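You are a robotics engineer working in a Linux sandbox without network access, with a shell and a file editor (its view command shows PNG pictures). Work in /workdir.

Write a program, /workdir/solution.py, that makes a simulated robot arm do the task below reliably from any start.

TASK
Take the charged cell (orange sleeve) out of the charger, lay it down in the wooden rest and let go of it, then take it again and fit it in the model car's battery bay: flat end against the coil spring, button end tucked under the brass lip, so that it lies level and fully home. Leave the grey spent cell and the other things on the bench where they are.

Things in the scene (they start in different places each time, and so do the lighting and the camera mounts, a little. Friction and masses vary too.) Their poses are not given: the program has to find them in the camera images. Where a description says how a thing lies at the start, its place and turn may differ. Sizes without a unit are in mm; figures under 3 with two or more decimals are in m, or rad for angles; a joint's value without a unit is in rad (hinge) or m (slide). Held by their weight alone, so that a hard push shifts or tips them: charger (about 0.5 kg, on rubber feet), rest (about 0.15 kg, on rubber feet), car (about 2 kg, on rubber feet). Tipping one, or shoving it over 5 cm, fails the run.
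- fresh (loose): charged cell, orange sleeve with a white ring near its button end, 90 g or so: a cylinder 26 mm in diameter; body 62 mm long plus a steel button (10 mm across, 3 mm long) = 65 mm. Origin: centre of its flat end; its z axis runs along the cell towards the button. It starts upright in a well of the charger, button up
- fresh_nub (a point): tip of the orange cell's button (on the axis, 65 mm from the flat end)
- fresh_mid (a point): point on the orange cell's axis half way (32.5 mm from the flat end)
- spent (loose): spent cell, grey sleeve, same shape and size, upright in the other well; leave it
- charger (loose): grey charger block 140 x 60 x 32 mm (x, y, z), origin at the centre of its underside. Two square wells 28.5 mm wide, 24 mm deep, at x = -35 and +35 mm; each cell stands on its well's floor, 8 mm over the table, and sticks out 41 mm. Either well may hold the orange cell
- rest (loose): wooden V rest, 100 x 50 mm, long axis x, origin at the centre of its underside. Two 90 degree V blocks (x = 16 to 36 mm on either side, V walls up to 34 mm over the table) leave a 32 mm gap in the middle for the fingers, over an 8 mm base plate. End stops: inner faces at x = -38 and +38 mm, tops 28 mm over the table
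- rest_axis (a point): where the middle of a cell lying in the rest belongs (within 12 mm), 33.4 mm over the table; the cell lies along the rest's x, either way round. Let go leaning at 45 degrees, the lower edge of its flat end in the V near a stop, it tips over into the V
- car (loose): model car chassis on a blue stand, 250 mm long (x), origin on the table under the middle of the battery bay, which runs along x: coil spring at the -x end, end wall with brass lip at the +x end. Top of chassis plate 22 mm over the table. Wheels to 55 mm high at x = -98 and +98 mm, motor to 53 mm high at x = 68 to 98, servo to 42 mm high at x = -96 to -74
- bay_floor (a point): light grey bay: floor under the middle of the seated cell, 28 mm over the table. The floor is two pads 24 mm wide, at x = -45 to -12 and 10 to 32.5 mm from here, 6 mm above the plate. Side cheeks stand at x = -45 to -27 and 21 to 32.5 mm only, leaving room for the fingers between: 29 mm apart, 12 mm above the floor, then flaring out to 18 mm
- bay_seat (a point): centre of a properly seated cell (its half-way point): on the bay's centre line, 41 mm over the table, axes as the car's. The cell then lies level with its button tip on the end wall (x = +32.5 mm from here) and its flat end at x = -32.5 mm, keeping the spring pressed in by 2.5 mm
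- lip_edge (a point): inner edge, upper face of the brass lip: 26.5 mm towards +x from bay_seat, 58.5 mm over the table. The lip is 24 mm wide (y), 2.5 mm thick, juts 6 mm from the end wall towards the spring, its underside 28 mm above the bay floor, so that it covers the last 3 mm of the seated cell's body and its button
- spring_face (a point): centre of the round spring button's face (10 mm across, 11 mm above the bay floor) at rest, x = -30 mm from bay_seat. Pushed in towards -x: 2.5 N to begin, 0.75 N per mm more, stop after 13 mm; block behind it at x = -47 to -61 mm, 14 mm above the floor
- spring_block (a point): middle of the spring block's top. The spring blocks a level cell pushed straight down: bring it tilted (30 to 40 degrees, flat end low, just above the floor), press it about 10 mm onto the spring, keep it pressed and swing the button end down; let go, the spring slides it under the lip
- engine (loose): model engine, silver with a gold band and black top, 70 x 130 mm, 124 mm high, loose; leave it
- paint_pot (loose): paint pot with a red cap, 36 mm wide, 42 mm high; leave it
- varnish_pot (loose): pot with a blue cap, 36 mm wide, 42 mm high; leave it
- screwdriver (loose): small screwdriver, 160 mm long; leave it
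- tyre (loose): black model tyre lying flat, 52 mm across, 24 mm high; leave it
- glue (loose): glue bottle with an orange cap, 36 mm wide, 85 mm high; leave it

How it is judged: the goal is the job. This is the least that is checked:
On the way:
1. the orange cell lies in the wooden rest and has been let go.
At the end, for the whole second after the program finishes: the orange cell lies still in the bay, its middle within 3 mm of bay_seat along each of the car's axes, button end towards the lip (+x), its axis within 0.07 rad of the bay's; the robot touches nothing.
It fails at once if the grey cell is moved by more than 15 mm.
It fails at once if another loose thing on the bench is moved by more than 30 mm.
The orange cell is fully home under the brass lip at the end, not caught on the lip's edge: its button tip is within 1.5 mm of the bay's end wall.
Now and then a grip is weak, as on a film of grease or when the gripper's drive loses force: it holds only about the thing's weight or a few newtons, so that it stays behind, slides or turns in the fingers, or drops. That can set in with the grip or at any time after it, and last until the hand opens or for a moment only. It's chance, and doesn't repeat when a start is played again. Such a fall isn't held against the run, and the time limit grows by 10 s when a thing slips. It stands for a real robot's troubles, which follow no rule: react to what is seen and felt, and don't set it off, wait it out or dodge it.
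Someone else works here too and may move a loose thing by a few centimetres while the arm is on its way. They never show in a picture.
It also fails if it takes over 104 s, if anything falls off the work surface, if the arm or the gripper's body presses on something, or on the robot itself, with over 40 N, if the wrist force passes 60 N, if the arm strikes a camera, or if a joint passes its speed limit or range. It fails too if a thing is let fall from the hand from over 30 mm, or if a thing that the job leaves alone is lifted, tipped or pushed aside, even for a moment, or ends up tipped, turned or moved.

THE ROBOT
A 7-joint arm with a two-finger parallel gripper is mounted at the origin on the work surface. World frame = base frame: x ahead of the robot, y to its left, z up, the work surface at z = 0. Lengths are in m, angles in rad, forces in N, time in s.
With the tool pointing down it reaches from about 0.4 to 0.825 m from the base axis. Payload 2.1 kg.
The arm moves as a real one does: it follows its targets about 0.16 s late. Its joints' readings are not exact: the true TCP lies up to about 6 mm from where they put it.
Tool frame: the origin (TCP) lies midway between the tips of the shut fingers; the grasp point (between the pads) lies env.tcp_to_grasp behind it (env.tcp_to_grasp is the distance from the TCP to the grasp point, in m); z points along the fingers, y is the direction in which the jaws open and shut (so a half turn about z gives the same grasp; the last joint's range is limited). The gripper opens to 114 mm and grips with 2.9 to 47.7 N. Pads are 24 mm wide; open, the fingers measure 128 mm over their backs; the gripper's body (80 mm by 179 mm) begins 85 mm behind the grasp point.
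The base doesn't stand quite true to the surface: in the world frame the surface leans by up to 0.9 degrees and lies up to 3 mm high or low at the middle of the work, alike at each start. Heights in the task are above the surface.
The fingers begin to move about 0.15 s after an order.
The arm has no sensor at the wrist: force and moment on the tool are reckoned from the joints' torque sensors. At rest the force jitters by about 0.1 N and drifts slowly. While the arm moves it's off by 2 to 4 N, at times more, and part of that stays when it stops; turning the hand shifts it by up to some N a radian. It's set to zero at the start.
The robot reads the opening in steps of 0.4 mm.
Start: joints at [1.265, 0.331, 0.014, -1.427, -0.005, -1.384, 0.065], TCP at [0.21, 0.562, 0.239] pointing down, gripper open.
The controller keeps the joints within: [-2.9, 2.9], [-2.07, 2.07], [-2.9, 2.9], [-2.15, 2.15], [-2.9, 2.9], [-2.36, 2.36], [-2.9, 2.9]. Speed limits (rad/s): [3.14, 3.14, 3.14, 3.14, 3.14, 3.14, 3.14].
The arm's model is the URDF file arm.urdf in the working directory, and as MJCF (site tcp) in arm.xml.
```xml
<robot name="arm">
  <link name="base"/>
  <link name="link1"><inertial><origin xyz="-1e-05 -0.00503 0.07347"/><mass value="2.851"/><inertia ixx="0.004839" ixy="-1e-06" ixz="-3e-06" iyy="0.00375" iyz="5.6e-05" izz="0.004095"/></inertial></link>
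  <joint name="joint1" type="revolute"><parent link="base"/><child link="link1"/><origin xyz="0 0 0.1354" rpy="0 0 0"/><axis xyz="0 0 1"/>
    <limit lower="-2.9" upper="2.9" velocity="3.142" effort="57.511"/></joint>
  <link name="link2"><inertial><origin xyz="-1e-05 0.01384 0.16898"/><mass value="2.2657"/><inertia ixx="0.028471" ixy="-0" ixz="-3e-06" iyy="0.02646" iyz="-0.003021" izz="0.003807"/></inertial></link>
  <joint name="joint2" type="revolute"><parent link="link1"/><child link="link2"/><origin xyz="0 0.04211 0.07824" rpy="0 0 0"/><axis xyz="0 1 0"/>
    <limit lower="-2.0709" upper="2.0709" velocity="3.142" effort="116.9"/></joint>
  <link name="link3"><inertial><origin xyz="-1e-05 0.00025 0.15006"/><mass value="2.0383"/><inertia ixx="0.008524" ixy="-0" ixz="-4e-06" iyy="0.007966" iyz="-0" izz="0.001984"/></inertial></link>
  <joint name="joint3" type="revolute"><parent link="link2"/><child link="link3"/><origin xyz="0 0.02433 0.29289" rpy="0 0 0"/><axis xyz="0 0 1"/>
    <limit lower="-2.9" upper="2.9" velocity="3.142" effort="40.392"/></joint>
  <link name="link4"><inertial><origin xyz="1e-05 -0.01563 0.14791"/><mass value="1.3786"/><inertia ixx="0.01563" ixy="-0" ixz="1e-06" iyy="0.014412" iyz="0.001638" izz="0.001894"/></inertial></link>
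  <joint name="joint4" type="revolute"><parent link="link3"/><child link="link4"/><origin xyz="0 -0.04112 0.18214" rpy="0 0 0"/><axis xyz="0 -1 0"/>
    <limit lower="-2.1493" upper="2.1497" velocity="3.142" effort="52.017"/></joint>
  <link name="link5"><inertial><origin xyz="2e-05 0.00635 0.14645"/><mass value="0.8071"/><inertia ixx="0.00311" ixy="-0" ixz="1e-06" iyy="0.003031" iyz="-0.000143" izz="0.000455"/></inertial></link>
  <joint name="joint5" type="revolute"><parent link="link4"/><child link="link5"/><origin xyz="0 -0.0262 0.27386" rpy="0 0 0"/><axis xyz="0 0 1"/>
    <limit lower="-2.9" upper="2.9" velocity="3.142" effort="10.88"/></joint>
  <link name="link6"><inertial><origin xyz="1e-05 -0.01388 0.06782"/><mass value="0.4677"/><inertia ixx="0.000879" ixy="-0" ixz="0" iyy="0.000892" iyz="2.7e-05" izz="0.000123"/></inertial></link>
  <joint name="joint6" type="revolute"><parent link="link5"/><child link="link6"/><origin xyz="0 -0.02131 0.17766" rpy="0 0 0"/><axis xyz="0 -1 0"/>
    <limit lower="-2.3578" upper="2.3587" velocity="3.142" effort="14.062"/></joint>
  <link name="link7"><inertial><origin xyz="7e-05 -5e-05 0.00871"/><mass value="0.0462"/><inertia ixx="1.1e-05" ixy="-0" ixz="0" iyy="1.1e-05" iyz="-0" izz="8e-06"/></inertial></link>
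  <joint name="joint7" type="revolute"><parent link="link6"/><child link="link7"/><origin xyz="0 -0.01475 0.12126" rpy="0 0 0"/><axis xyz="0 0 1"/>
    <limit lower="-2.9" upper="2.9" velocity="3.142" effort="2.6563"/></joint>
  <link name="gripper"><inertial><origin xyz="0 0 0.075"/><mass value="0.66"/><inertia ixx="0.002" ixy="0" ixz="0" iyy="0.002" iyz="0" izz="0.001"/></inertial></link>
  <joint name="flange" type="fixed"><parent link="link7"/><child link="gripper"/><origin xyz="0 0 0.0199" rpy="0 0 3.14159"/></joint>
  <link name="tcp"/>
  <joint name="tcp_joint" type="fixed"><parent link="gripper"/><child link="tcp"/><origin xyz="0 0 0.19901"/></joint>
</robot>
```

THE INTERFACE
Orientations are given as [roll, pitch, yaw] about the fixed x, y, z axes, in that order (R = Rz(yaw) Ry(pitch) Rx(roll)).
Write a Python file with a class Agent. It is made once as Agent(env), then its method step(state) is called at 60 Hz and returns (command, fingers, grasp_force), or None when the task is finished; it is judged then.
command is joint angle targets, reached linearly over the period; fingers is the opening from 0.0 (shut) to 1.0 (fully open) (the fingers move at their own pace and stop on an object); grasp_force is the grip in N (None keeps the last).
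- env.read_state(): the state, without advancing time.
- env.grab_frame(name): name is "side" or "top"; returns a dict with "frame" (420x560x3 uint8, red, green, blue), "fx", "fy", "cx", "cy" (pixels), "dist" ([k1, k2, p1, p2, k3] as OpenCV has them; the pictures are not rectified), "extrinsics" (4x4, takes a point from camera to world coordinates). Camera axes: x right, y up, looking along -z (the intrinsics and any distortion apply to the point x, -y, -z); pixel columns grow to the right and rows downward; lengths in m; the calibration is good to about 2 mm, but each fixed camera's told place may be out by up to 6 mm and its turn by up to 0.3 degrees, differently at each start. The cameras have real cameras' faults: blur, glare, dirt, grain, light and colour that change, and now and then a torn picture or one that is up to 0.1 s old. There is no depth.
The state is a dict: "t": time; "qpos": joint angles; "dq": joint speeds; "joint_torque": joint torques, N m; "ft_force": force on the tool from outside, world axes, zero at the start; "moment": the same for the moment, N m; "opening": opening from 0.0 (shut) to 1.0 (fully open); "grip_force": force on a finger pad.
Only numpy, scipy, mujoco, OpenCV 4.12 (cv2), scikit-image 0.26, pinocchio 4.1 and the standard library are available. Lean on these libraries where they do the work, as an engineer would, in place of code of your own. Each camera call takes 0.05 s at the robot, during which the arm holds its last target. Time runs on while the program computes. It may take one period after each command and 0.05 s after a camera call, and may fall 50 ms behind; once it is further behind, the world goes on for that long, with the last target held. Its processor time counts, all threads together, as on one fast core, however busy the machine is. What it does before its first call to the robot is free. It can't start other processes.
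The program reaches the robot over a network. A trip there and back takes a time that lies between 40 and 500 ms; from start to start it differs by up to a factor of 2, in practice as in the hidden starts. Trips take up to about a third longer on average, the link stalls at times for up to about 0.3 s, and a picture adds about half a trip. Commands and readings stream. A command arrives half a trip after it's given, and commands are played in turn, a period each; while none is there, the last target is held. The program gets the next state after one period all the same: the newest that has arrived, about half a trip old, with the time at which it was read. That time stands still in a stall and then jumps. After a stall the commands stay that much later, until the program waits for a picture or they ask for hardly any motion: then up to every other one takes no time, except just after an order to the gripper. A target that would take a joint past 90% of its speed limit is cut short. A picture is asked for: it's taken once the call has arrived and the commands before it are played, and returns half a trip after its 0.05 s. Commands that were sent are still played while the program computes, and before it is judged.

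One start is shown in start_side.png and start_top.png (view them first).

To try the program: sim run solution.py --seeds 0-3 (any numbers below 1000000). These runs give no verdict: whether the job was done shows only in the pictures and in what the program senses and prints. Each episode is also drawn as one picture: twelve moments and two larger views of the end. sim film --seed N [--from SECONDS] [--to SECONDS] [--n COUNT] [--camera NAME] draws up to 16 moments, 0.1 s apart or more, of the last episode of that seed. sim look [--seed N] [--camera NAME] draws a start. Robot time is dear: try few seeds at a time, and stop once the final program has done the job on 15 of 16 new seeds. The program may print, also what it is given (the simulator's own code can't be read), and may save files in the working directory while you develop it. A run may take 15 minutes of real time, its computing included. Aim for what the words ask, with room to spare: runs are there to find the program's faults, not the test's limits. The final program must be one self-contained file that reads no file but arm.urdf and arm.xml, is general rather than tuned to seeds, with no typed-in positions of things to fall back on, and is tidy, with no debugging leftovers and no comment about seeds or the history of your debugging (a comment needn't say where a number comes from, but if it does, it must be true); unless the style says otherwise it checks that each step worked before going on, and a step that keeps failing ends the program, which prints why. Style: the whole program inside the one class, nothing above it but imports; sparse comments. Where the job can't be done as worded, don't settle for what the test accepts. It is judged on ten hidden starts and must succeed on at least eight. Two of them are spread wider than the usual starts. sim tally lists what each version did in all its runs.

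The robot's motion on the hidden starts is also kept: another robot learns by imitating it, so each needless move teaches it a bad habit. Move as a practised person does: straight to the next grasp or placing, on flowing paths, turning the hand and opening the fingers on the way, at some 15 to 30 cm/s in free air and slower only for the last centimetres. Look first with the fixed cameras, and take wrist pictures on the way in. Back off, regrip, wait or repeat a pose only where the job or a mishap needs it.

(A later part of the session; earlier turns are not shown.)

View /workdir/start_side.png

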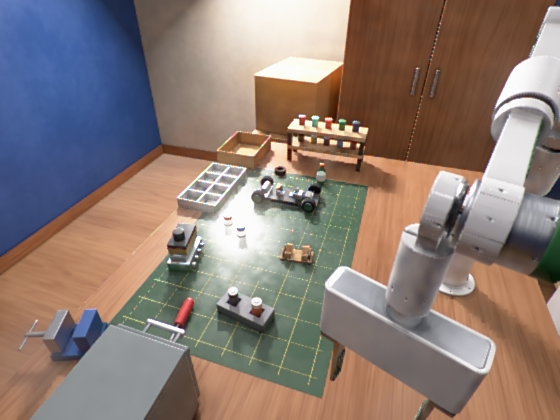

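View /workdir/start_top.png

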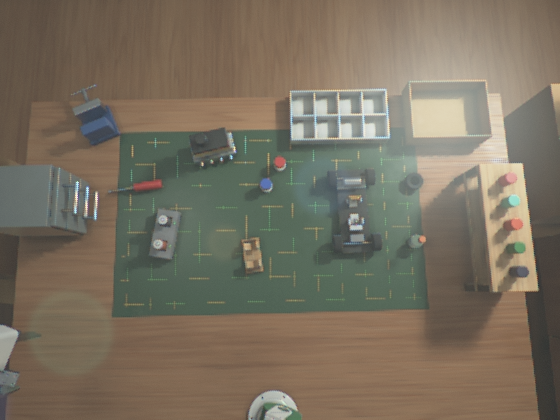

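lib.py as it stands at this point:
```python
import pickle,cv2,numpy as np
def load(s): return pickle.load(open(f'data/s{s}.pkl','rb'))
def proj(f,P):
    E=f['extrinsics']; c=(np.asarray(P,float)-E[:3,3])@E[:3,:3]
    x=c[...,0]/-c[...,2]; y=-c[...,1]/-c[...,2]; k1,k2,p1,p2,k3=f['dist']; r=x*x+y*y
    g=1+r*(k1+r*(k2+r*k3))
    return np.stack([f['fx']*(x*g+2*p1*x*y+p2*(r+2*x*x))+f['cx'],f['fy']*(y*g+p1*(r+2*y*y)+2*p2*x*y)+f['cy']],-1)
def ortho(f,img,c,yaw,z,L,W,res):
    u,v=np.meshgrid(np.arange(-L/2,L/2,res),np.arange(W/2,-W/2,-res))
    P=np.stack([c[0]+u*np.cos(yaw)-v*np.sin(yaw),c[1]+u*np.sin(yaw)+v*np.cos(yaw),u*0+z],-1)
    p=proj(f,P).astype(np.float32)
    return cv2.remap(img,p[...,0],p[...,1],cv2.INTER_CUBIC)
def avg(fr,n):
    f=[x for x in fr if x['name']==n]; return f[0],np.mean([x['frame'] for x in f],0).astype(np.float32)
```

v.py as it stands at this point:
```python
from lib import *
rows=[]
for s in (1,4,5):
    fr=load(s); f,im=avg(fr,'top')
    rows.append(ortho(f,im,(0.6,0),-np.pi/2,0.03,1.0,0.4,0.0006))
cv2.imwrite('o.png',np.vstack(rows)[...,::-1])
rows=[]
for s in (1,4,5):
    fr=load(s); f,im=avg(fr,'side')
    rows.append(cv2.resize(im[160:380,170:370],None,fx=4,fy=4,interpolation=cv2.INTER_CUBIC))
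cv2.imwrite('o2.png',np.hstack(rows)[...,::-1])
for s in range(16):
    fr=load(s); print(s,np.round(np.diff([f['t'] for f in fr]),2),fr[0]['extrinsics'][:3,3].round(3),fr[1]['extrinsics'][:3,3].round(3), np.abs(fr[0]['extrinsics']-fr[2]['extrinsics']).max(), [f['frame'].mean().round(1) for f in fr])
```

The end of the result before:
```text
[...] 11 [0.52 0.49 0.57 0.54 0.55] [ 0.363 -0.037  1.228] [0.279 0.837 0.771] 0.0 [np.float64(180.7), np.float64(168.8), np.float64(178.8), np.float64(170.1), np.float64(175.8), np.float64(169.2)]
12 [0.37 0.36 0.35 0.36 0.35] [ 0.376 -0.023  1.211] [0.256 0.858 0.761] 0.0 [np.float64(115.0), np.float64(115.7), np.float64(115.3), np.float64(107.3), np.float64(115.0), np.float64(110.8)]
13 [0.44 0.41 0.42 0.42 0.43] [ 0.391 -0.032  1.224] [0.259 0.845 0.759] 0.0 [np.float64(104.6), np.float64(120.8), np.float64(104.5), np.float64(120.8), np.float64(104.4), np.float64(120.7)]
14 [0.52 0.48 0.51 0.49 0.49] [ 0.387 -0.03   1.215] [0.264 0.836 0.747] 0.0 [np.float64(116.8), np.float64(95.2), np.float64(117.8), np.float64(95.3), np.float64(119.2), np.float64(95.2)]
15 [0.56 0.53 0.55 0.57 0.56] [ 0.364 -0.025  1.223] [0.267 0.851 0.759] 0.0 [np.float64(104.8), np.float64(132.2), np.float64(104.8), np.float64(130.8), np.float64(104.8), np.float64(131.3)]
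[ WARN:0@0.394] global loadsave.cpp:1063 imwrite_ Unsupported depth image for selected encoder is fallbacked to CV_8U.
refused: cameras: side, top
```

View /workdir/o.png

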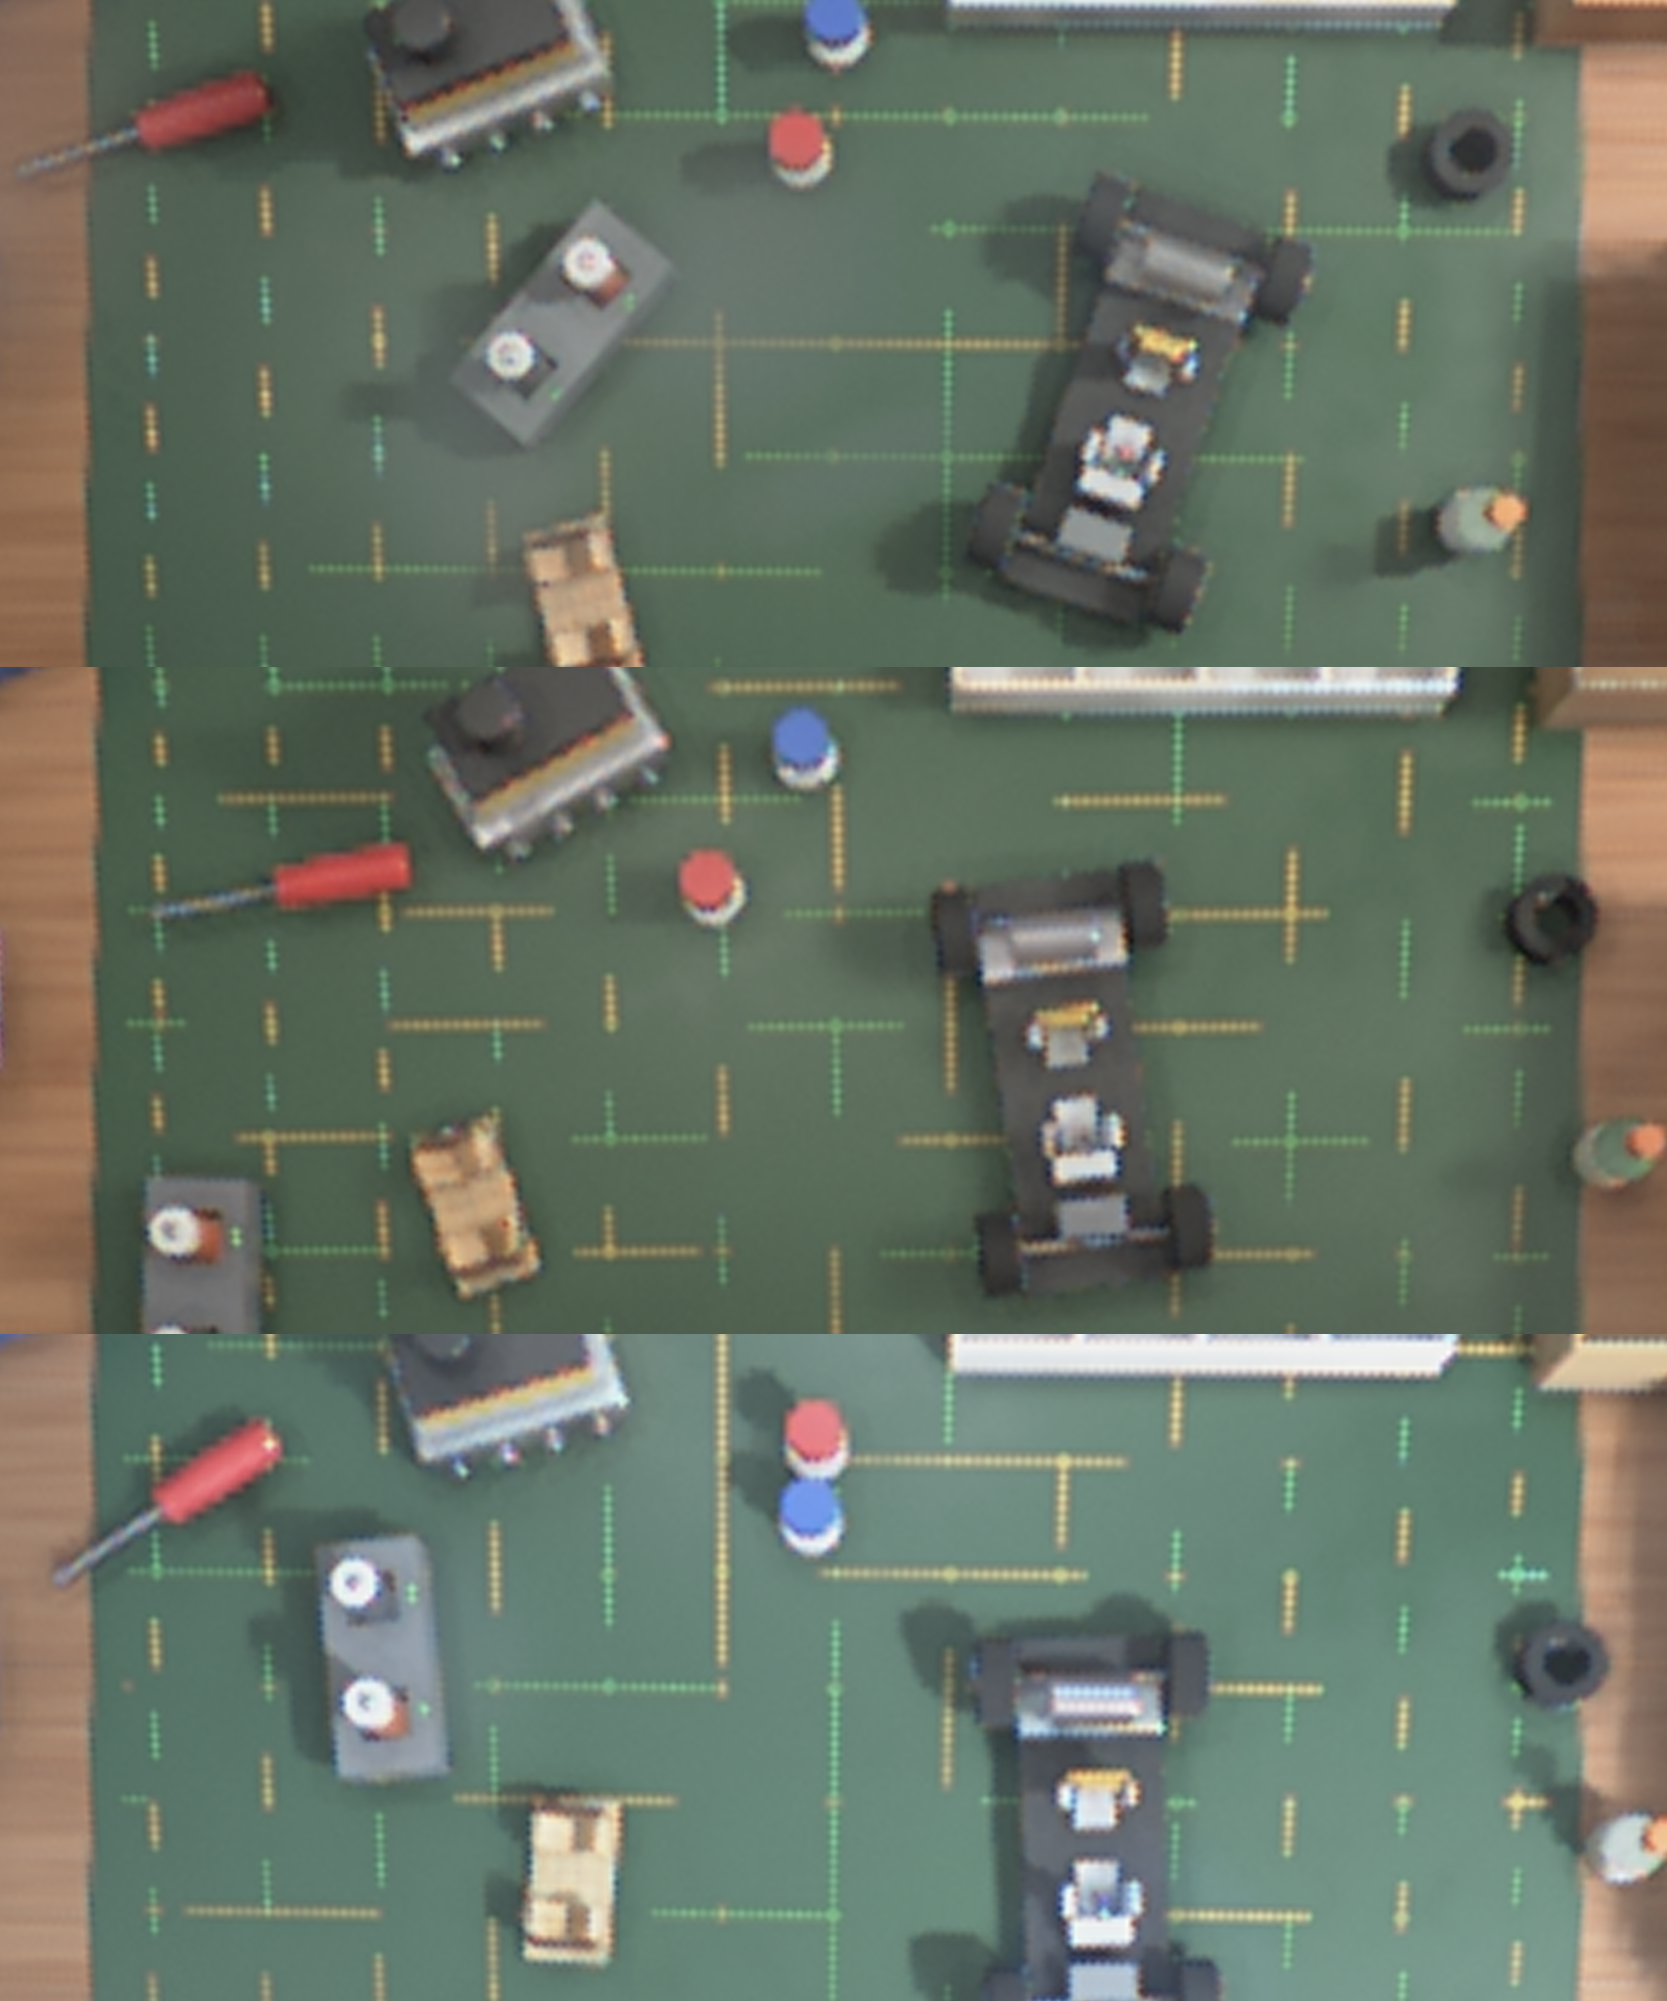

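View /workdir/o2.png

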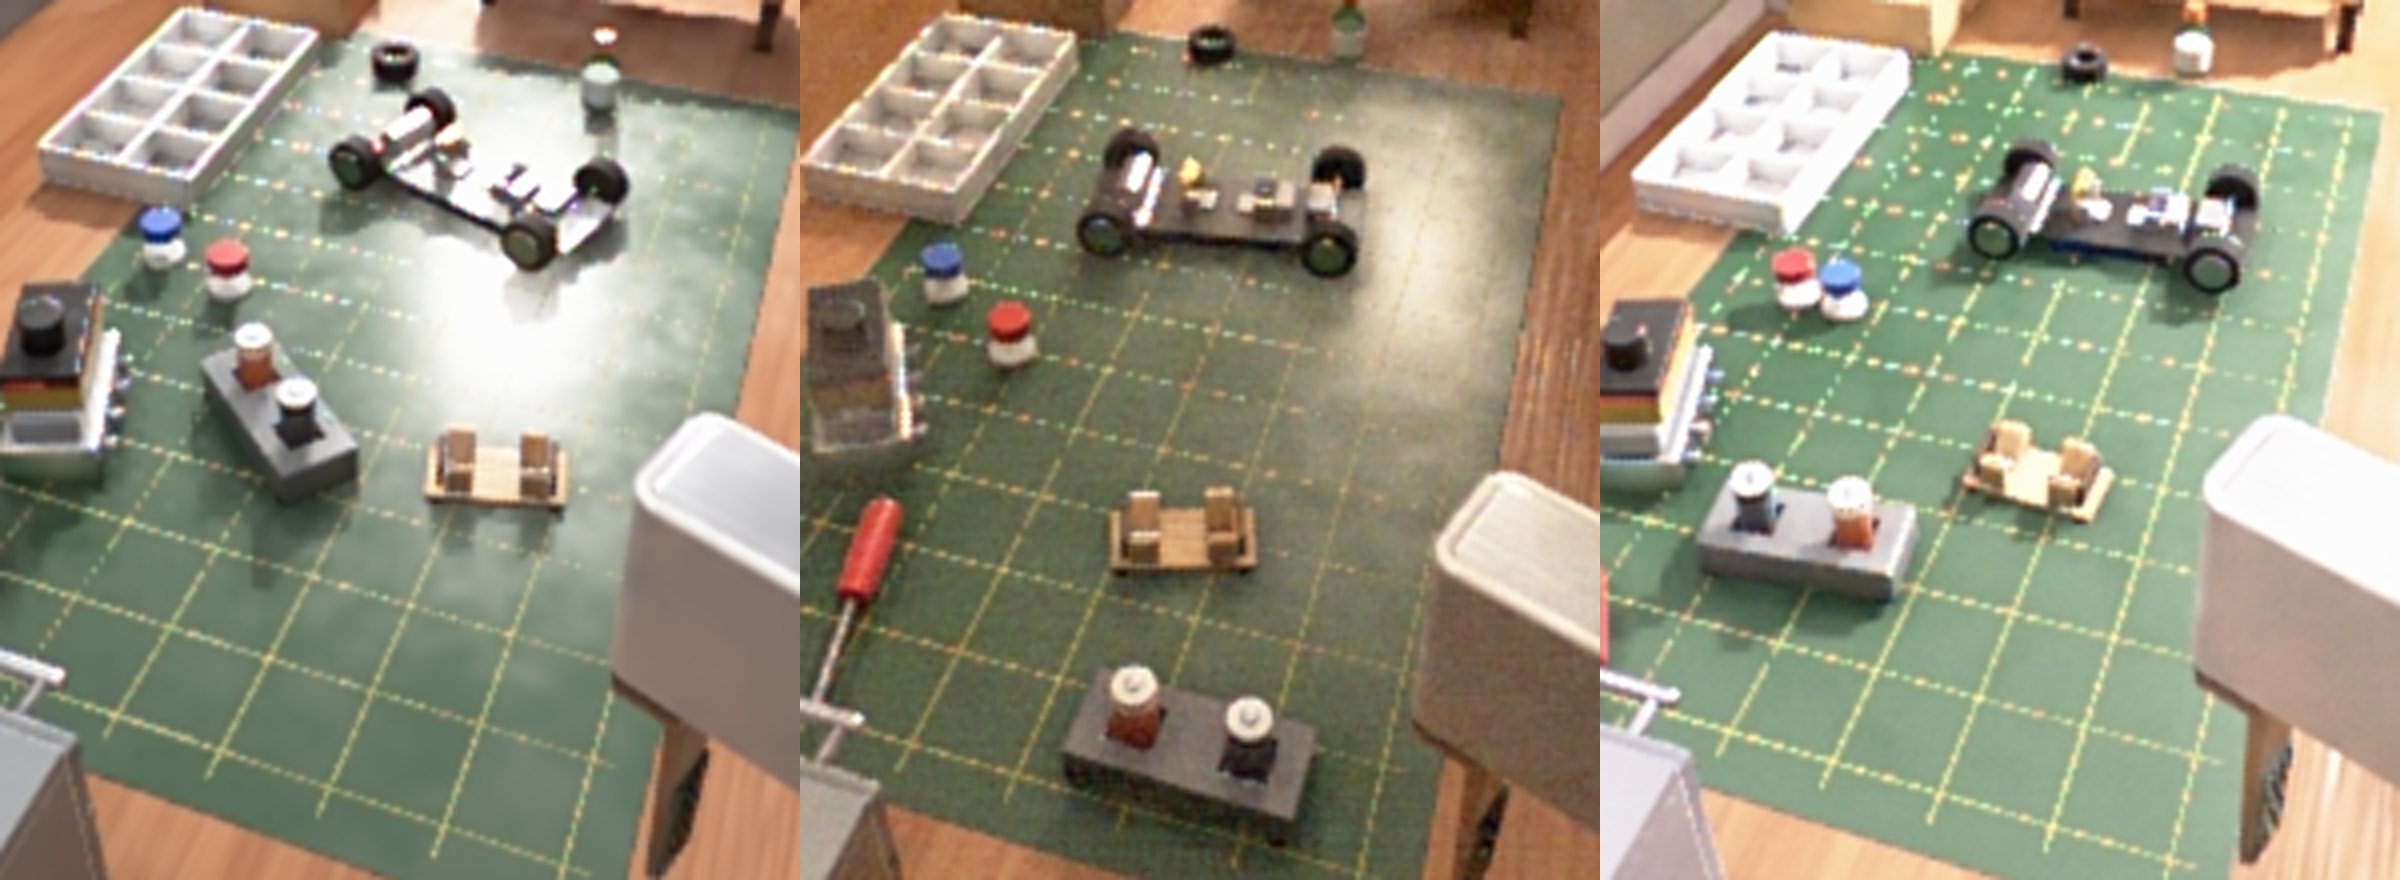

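```bash
cd /workdir; cat > probe.py <<'E'
import numpy as np, pickle, time, mujoco
from scipy.spatial.transform import Rotation as Ro, Slerp
class Agent:
    def __init__(s, env):
        s.env=env; s.m=mujoco.MjModel.from_xml_path('arm.xml'); s.d=mujoco.MjData(s.m)
        s.st=env.read_state(); s.q=s.st['qpos'].copy(); s.g=s.run(); s.log=[]; s.fr=[]; s.op=1.;s.F=20
    def fk(s,q):
        s.d.qpos[:]=q; mujoco.mj_kinematics(s.m,s.d); return s.d.site_xpos[0].copy(), s.d.site_xmat[0].reshape(3,3).copy()
    def ik(s,p,R,q):
        q=q.copy(); J=np.zeros((6,7))
        for i in range(4):
            a,b=s.fk(q); mujoco.mj_comPos(s.m,s.d); mujoco.mj_jacSite(s.m,s.d,J[:3],J[3:],0)
            e=np.r_[p-a,Ro.from_matrix(R@b.T).as_rotvec(),(0.017-q[2])*.05]
            A=np.vstack([J,np.eye(7)[2]])
            q+=np.linalg.solve(A.T@A+1e-6*np.eye(7),A.T@e)
        return q
    def go(s,p,R,T):
        p0,R0=s.fk(s.q); sl=Slerp([0,1],Ro.from_matrix([R0,R])); n=int(T*60)
        for i in range(1,n+1):
            u=i/n; u=u**3*(10-15*u+6*u*u)
            s.q=s.ik(p0+(np.array(p)-p0)*u,sl(min(u,1)).as_matrix(),s.q); yield
    def wait(s,T):
        for i in range(int(T*60)): yield
    def snap(s):
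        for n in ('top','side'):
            f=s.env.grab_frame(n); f['name']=n; f['st']=s.env.read_state(); f['q']=s.q.copy(); s.fr.append(f)
    def run(s):
        s.snap()
        R0=s.fk(s.q)[1]; print(R0)
        D=np.diag([-1.,1,-1]) if R0[1,1]>0 else np.diag([1.,-1,-1])
        O=lambda y,p: Ro.from_euler('ZY',[y,p],degrees=True).as_matrix()@D
        for p,y,pt,op in [((.52,.28,.14),0,-10,.5),((.47,.05,.12),10,45,.23),((.47,.05,.10),10,20,.5),((.56,-.15,.13),-10,20,.23),((.56,-.27,.13),-10,-15,.23)]:
            s.op=op
            yield from s.go(p,O(y,pt),2); yield from s.wait(.6); s.snap(); print(s.q.round(2))
        yield from s.go((.56,-.27,.11),O(-10,-15),2); yield from s.wait(.5)
        yield from s.go((.54,-.27,.11),O(-10,-15),2); yield from s.wait(.5)
        yield from s.go((.54,-.27,.11),O(-10,20),3); yield from s.wait(.5)
        pickle.dump((s.fr,s.log),open('data/probe.pkl','wb'))
    def step(s,st):
        s.st=st
        try: next(s.g)
        except StopIteration: return None
        s.log.append((st,s.q.copy(),s.op))
        return s.q,s.op,s.F
E
sim run probe.py --seeds 4; cp data/probe.pkl data/probe4.pkl; python -c "import matplotlib; print(matplotlib.__version__)"
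cat > v.py <<'E'
from lib import *
fr,log=pickle.load(open('data/probe4.pkl','rb'))
ims=[cv2.resize(f['frame'][60:360,100:460,::-1] ,None,fx=1.8,fy=1.8,interpolation=cv2.INTER_CUBIC) for f in fr]
cv2.imwrite('o.png',np.vstack([np.hstack(ims[0:6:2]),np.hstack(ims[6::2]),np.hstack(ims[1:6:2]),np.hstack(ims[7::2])]))
for f in fr[::2]: print((f['st']['qpos']-f['q']).round(4), f['st']['ft_force'].round(2),f['st']['opening'])
E
python v.py
```

View /workdir/o.png

```text
seed 4: ran (27.6 s)
  peaks (forces smoothed over 0.04 s; joint_speed as a share of its limit): {'wrist_N': 0.73, 'joint_speed': 0.27}
  printed:
    [[ 3.48182167e-01  9.37410026e-01 -5.62323520e-03]
     [ 9.37426238e-01 -3.48182749e-01  9.06851598e-04]
     [-1.10782171e-03 -5.58711777e-03 -9.99983778e-01]]
    [ 0.6   0.28  0.02 -1.75 -0.13 -0.97  0.68]
    [ 0.17  0.72  0.02 -1.34 -0.   -1.87  0.01]
    [ 0.17  0.42  0.02 -1.67 -0.   -1.4   0.01]
    [-0.2   0.6   0.02 -1.32 -0.01 -1.57 -0.01]
    [-0.44  0.29  0.02 -1.76  0.08 -0.84 -0.29]
seed 4 drawn, picture: /workdir/pics/film_17_4.png
1 run
[ 0.      0.     -0.      0.0001  0.      0.      0.    ] [ 0.05 -0.06  0.03] 0.9995243966883917
[ 0.0001 -0.      0.0002 -0.0001 -0.     -0.0001  0.0002] [1.13 3.32 0.31] 0.5013387352474898
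[ 0.0002 -0.     -0.0005  0.0001  0.0001  0.0001 -0.0004] [2.82 2.02 1.64] 0.230174387880923
[-0.      0.      0.0002  0.     -0.      0.      0.    ] [1.91 2.22 1.62] 0.5013387352474898
[ 0.0001 -0.      0.     -0.     -0.     -0.     -0.    ] [1.53 4.2  1.14] 0.230174387880923
[ 0.      0.     -0.0007  0.     -0.     -0.0001 -0.    ] [-0.11  3.42 -0.53] 0.230174387880923
Traceback (most recent call last):
  File "<string>", line 1, in <module>
    import matplotlib; print(matplotlib.__version__)
    ^^^^^^^^^^^^^^^^^
ModuleNotFoundError: No module named 'matplotlib'
```

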